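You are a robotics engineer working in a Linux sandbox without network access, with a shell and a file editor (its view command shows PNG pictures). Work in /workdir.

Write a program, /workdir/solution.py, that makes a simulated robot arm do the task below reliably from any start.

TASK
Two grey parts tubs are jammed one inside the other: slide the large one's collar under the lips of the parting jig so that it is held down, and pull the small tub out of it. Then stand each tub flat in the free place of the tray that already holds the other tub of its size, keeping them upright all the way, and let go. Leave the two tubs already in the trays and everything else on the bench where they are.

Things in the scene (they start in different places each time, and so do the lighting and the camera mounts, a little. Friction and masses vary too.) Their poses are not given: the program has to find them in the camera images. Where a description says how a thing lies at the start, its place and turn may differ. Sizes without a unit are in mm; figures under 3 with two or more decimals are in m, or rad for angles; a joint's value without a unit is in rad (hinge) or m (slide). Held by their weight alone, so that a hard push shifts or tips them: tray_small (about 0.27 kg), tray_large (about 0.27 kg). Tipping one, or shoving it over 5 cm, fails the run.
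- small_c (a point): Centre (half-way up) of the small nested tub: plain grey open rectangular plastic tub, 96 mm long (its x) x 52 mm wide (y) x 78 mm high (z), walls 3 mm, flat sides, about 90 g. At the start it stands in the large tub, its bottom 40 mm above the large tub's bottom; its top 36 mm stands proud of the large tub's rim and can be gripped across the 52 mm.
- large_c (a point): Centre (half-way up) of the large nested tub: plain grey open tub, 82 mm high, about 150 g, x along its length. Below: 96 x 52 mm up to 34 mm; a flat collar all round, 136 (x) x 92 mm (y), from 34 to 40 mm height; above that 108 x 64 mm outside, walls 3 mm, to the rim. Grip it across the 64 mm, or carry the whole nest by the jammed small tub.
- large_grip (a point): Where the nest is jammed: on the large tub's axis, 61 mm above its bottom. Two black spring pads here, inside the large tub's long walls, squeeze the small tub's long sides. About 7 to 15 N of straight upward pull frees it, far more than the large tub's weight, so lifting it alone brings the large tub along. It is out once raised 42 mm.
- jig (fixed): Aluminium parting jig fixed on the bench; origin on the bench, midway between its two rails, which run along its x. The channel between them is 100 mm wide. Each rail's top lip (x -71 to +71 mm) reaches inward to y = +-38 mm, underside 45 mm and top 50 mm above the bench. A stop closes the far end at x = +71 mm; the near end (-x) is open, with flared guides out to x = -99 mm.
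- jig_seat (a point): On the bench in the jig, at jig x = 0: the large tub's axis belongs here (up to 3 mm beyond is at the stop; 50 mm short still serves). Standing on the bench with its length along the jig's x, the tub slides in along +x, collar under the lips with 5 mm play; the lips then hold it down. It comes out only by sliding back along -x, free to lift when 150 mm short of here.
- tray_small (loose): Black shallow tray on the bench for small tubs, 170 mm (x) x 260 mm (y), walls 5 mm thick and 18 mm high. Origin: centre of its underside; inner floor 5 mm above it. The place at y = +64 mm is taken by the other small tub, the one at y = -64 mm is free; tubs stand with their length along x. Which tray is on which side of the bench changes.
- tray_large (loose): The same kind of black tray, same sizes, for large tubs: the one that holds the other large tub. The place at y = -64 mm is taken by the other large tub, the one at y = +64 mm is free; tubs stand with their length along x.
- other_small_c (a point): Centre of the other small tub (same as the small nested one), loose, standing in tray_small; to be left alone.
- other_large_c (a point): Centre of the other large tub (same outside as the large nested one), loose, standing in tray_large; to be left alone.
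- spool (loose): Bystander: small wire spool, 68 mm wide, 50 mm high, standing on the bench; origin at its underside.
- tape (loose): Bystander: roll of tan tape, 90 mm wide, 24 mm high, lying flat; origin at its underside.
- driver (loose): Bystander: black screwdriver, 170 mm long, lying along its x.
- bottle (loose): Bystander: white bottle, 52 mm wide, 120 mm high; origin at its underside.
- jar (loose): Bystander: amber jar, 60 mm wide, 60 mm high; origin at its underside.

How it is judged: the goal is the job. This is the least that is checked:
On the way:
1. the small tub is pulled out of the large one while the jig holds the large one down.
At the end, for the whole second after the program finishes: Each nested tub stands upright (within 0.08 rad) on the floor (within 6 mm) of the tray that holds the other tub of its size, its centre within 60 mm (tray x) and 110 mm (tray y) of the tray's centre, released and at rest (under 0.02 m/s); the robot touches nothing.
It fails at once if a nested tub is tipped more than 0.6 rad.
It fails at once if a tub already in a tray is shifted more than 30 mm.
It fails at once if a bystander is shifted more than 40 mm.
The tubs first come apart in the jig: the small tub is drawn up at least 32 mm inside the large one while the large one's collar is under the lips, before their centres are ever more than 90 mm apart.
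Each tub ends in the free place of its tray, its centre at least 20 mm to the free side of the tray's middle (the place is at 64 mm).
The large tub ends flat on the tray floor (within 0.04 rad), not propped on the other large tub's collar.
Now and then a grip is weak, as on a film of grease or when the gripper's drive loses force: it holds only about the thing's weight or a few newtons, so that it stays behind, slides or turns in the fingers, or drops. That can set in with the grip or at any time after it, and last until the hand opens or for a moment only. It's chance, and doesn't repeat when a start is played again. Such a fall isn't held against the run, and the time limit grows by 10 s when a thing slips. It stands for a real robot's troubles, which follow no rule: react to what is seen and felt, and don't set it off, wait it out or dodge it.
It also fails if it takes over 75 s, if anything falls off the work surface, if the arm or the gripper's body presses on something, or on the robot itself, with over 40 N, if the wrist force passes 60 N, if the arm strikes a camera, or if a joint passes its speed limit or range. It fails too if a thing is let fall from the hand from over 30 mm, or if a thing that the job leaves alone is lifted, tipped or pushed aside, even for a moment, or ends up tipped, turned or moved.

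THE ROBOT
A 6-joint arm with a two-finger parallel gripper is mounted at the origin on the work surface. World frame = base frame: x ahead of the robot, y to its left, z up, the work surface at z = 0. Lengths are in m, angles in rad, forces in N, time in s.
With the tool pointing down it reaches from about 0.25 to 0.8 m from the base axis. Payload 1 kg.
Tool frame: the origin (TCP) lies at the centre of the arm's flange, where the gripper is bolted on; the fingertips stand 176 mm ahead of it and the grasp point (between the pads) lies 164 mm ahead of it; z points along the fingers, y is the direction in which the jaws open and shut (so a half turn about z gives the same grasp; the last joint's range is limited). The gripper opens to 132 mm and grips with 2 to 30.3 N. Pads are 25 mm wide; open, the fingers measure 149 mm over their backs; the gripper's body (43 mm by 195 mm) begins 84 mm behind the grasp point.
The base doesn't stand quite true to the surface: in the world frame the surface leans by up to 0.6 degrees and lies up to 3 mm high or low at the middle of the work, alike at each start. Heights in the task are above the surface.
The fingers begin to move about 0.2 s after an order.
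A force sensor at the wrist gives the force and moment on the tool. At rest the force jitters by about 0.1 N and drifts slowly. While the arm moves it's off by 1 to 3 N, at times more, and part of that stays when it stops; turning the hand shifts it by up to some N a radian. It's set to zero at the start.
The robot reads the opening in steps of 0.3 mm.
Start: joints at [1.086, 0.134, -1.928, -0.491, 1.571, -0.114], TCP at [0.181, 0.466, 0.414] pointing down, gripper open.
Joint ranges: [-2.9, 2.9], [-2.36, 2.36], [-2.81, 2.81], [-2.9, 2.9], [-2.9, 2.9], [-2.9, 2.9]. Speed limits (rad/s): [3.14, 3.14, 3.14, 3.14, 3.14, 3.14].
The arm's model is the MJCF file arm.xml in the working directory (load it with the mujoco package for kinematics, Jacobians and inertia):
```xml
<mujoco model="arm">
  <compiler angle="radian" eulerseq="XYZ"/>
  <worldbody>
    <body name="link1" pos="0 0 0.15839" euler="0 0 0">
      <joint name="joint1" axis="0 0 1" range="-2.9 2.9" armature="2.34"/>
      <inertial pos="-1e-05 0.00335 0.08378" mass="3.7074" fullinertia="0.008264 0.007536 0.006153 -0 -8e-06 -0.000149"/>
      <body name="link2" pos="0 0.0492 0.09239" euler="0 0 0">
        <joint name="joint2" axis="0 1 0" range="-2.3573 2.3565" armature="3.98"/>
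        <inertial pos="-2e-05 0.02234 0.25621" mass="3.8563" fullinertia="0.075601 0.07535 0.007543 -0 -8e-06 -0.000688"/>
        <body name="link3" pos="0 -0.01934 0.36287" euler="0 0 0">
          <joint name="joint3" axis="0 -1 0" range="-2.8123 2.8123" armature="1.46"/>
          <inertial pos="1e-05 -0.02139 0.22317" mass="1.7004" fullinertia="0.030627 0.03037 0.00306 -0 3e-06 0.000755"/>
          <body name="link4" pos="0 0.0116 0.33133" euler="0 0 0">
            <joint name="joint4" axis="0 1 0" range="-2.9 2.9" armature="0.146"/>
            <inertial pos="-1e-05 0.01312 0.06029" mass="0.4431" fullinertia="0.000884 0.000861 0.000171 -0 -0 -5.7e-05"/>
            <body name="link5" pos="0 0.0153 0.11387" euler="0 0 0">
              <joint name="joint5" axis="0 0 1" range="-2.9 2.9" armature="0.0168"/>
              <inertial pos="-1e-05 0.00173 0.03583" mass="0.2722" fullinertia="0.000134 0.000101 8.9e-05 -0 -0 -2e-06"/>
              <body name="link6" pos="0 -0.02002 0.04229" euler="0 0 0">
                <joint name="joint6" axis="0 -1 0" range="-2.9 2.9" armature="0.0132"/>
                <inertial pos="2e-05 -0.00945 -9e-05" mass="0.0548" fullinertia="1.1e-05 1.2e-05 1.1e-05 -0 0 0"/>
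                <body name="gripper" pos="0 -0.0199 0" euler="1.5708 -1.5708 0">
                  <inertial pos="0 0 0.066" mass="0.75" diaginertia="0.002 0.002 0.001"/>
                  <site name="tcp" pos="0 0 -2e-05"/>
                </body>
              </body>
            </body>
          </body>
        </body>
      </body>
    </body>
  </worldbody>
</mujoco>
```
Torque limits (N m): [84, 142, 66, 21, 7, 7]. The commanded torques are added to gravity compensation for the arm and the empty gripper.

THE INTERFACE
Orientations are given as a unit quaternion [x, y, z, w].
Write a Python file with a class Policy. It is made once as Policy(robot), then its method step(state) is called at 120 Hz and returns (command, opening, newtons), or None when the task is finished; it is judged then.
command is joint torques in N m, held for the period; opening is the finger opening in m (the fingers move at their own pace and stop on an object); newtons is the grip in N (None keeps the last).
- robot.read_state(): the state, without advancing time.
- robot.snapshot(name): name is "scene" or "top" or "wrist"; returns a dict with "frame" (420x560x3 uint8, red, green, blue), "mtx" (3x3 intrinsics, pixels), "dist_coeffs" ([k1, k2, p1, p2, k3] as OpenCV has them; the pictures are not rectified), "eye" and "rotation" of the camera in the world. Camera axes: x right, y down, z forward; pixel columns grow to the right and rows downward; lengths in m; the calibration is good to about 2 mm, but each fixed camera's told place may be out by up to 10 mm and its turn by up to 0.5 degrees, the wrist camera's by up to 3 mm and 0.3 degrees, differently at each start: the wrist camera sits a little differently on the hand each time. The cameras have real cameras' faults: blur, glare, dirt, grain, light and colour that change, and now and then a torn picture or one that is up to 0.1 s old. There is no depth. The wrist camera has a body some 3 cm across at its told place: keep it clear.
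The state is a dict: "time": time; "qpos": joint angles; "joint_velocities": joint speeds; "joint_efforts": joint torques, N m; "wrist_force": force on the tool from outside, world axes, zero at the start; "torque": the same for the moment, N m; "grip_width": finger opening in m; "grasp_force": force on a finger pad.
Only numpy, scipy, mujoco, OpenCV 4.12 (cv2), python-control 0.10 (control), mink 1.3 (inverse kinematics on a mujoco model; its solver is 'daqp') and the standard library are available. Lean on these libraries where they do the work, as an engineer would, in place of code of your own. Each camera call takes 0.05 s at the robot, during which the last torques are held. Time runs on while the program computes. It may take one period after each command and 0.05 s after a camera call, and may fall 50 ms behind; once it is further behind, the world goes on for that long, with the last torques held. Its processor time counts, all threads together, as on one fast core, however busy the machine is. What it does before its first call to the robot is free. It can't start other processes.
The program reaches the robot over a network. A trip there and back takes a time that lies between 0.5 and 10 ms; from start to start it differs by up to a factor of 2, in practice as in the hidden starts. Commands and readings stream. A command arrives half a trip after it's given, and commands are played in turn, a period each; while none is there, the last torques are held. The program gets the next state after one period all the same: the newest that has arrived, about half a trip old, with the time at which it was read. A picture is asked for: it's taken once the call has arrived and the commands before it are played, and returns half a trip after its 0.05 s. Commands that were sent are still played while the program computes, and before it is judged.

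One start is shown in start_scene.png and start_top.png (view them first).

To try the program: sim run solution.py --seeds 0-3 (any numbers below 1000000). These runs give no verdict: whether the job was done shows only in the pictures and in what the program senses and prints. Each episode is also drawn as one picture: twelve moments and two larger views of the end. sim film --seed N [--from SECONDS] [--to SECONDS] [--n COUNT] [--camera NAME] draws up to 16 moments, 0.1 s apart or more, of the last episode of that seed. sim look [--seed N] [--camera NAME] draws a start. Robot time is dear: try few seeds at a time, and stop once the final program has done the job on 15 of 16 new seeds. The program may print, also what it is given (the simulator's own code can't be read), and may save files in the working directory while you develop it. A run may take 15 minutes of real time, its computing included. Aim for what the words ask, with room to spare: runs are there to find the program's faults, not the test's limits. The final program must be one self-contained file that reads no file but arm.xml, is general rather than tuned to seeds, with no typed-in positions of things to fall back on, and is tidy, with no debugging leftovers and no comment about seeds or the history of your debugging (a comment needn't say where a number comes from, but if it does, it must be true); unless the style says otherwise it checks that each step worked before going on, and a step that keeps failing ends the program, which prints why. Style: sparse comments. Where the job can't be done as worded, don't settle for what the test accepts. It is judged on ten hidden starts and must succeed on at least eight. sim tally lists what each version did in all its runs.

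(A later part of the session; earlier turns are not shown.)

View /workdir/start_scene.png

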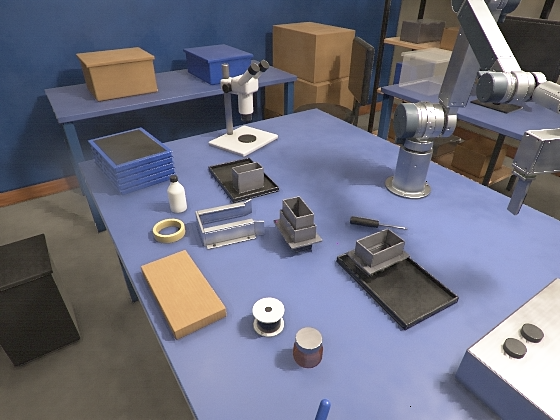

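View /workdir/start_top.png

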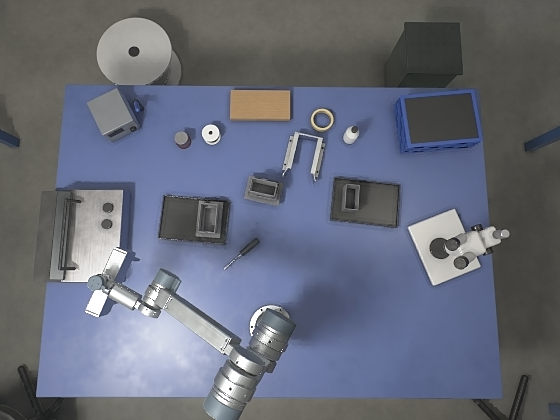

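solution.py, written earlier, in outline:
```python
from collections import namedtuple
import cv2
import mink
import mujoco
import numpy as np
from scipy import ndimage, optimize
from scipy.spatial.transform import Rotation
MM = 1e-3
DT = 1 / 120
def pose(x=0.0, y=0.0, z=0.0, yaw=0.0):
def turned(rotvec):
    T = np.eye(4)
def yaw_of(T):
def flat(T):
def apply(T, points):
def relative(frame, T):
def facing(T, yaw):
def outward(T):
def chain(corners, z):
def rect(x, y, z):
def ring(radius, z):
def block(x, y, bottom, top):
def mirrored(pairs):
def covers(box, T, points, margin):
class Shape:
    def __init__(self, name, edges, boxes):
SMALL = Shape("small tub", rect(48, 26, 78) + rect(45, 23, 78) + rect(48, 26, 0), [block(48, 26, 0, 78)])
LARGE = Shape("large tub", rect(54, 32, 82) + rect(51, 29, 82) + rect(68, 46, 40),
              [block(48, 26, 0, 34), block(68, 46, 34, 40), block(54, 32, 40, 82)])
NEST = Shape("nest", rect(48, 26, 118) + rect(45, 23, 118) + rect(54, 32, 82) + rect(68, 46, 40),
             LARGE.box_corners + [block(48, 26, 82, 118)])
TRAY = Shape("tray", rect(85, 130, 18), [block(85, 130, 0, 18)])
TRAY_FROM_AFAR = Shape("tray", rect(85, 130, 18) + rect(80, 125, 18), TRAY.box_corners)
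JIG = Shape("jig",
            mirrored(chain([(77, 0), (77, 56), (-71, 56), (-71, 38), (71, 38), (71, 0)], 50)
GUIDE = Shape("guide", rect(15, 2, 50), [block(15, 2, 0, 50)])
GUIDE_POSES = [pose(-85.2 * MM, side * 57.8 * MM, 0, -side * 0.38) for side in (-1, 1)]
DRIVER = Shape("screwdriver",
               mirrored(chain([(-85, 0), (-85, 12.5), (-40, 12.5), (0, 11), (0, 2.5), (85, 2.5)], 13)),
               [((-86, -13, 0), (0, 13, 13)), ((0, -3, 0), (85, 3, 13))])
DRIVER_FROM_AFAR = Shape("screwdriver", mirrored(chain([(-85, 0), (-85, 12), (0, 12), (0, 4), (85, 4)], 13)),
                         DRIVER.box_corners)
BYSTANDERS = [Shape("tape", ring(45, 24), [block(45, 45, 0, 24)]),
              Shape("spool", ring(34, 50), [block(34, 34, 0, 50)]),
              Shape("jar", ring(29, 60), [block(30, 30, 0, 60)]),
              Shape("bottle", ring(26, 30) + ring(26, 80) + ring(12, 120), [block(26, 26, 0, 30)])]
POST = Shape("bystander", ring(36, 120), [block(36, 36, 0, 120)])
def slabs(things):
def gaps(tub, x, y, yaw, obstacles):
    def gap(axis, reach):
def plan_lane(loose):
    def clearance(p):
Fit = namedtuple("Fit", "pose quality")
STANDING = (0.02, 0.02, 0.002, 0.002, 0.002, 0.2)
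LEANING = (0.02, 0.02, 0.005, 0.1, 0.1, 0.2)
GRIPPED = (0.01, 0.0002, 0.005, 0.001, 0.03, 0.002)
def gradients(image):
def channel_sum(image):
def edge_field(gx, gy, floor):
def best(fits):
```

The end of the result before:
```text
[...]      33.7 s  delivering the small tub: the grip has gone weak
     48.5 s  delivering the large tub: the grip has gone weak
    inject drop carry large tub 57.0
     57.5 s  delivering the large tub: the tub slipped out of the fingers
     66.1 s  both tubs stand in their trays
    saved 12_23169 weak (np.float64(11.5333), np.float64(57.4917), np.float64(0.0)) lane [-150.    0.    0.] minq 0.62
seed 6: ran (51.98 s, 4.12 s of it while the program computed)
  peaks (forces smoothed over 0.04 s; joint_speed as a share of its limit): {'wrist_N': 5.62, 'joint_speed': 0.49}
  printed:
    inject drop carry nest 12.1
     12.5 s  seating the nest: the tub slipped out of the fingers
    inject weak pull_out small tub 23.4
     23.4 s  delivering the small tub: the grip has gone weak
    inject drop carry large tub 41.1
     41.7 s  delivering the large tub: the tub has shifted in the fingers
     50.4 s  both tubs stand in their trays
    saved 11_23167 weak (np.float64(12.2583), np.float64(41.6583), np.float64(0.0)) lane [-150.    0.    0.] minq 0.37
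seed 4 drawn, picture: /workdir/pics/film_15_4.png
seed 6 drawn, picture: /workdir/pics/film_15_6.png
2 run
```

```bash
cd /workdir; cat > dev/fits.py <<'E'
import sys,pickle,glob;sys.path.insert(0,'.')
import solution;sys.modules['program']=solution
from solution import *
np.set_printoptions(precision=1,suppress=True,linewidth=160)
L,V,EV=pickle.load(open(glob.glob(f'dev/runs/{sys.argv[1]}*.pkl')[0],'rb'))
for r in V:
  if float(sys.argv[2])<r['t']<float(sys.argv[3]):
    for f in r['fits']:print(round(r['t'],1),list(f[3]),flat(f[4])*1e3,f[4][2,:2]*1e3,round(f[5],2))
E
python dev/fits.py 9_ 16 26; python dev/fits.py 10_ 21 26;python dev/an.py 10_ 21 42 ; cp m0.png a0.png; python dev/an.py 9_ 16 32
```

View /workdir/m0.png

View /workdir/m.png

View /workdir/a0.png

```text
16.9 ['locate_held'] [ 635.1 -144.2    2.  -163.4] [9.1 0.2] 0.64
19.5 [] [ 621.6 -145.5    0.7 -286.4] [0. 0.] 0.62
19.5 [] [ 634.4 -145.2   42.9 -171.8] [ 0.5 -0.1] 0.69
19.5 [] [ 634.4 -145.1   43.2 -171.7] [ 0.5 -0.1] 0.7
19.5 [] [ 633.6 -144.9   46.9 -171.3] [-0.   0.1] 0.66
19.5 [] [ 640.2 -144.2   58.6 -168.9] [0.2 0.1] 0.72
19.5 [] [ 640.1 -144.2   59.3 -169.9] [ 0.3 -0. ] 0.72
19.5 [] [ 640.1 -144.2   59.4 -169.9] [ 0.3 -0. ] 0.72
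19.5 [] [ 644.4 -145.5   64.7 -167.3] [ 0.  -0.1] 0.63
19.5 [] [ 643.3 -146.    69.7 -168.4] [ 0.1 -0.1] 0.67
19.5 [] [ 645.7 -146.7   73.5 -169.6] [ 0.  -0.1] 0.62
19.5 [] [ 645.2 -147.1   76.  -165.9] [ 0.1 -0. ] 0.68
19.5 [] [ 644.4 -147.2   79.4 -168.5] [-0.1 -0. ] 0.6
19.5 [] [ 644.4 -147.2   79.6 -168.1] [-0.1 -0. ] 0.6
19.5 [] [ 592.  -165.5    2.8 1241.5] [ 0. -0.] 0.27
19.5 [] [ 626.3 -140.4   14.6 -170. ] [0.1 0. ] 0.59
19.5 ['locate_leaning'] [ 630.6 -168.8   24.6 1359.3] [  89.5 -489.5] 0.34
19.5 ['locate_leaning'] [ 625.8 -143.    19.9 -165. ] [-28.9 -31.8] 0.62
23.0 ['locate_held'] [ 635.5 -142.8   82.7 -168.1] [3.6 0.1] 0.69
25.2 [] [ 647.8 -145.5   74.  -161.6] [-0.1  0. ] 0.47
25.2 [] [ 636.8 -148.8   33.8 -160.4] [-0.1  0. ] 0.58
25.2 [] [ 636.1 -147.2   44.3 -158.9] [0. 0.] 0.49
25.2 [] [ 635.8 -146.8   47.4 -158.8] [0. 0.] 0.49
25.2 [] [ 644.  -147.9   49.9 -159.2] [-0.  0.] 0.49
25.2 [] [ 632.3 -145.5   54.7 -158.7] [-0.1  0.1] 0.47
25.2 [] [ 634.5 -144.9   61.7 -157.8] [0.1 0. ] 0.47
25.2 [] [ 634.5 -144.7   63.1 -158.6] [ 0.1 -0. ] 0.47
25.2 [] [ 640.8 -144.7   71.  -157.6] [-0.1  0.1] 0.46
25.2 [] [ 640.9 -144.6   72.2 -157.6] [-0.1  0.1] 0.46
25.2 [] [ 638.7 -144.    74.8 -159.9] [-0.  0.] 0.46
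25.2 [] [ 643.5 -144.    80.7 -155.3] [0.1 0.1] 0.44
25.2 [] [ 644.1 -154.2   87.8 -160.7] [0.1 0. ] 0.49
25.2 [] [ 660.6 -136.3    0.3 1329. ] [-0.  0.] 0.47
25.2 [] [ 642.2 -120.    22.4 -148.6] [-0.   0.1] 0.5
25.2 ['locate_leaning'] [ 667.7 -146.3   -6.4 1399.2] [-127.3  -64. ] 0.65
25.2 ['locate_leaning'] [ 648.  -105.9   35.1 -153.4] [ 65.7 203.8] 0.62
22.0 ['locate_held'] [641.8 -49.9  -0.7  27. ] [ 9.8 -1.4] 0.78
24.7 [] [628.4 -43.4  -1.9 -24.4] [ 0. -0.] 0.63
24.7 [] [640.7 -46.3  37.7  23.4] [-0.2 -0.1] 0.66
24.7 [] [640.8 -46.4  38.1  23.8] [-0.2 -0.1] 0.67
24.7 [] [644.7 -51.3  50.1  22.5] [-0.1  0. ] 0.63
24.7 [] [644.5 -51.3  49.9  20.5] [0.1 0. ] 0.64
24.7 [] [646.6 -48.6  56.2  20. ] [0.1 0. ] 0.68
24.7 [] [646.7 -48.7  56.7  22.5] [0.1 0. ] 0.67
24.7 [] [648.6 -49.4  62.7  24.3] [-0.1 -0. ] 0.69
24.7 [] [650.  -49.8  66.8  21. ] [ 0.1 -0.1] 0.67
24.7 [] [652.2 -50.6  73.3  23.2] [ 0.1 -0. ] 0.71
24.7 [] [652.2 -50.6  73.4  23.1] [ 0.1 -0. ] 0.7
24.7 [] [652.1 -50.6  73.6  23.1] [ 0.1 -0. ] 0.7
24.7 [] [651.3 -51.1  77.7  25.5] [-0.2 -0.1] 0.54
24.7 [] [ 685.5  -59.6   -2.9 1516.5] [ 0. -0.] 0.35
24.7 [] [637.4 -47.8  17.8  20.5] [-0.2  0. ] 0.57
24.7 ['locate_leaning'] [ 689.2  -73.4   -4.6 1578.2] [-176.3  -46. ] 0.53
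24.7 ['locate_leaning'] [634.1 -48.7  18.3  21.3] [ -6.3 -10.9] 0.61
 22.0 nest       q=0.78 n=1 [641.8 -49.9  -0.7  27. ] hand [   0.8   -0.9 -102.2   -1.8] tilt [ 9.8 -1.4]
 24.7 small tub  q=0.71 n=17 [652.2 -50.6  73.3  23.2] hand [  55.8   13.5 -116.5   -2.3] tilt [ 0.1 -0. ]
 29.2 small tub  q=0.69 n=17 [643.2 -41.2  -1.8   3.9] hand [  36.3   24.3 -191.6  -17.5] tilt [0. 0.]
 32.5 small tub  q=0.70 n=13 [653.  -47.8  72.7  26.1] hand [  54.8    8.2 -117.1   22.1] tilt [ 0.1 -0.1]
 36.6 small tub  q=0.69 n=17 [650.5 -48.8  62.4  28.9] hand [  42.6   13.9 -127.4    3.8] tilt [ 0. -0.]
 40.0 small tub  q=0.69 n=1 [650.6 -48.7  81.6  28.6] hand [  0.2  -1.  -76.   -1.3] tilt [-30.5  -0.1]
 16.9 nest       q=0.64 n=1 [ 635.1 -144.2    2.  -163.4] hand [   0.9   -0.1 -102.5    2.8] tilt [9.1 0.2]
 19.5 small tub  q=0.72 n=17 [ 640.1 -144.2   59.3 -169.9] hand [  50.3   15.4 -130.5   -4.9] tilt [ 0.3 -0. ]
 23.0 small tub  q=0.69 n=1 [ 635.5 -142.8   82.7 -168.1] hand [ -5.3   0.2 -78.3   5.5] tilt [3.6 0.1]
 25.2 small tub  q=0.65 n=17 [ 667.7 -146.3   -6.4 1399.2] hand [  77.4   16.8 -227.8 1567.7] tilt [-127.3  -64. ]
 28.0 small tub  q=0.55 n=13 [ 638.  -150.    28.9 -168.8] hand [  46.3   13.4 -160.9   -8. ] tilt [-0.1  0.1]
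 30.0 small tub  q=0.50 n=13 [ 638.  -151.6   21.9 -157. ] hand [  45.4   13.  -167.9   12.5] tilt [0. 0.]
```

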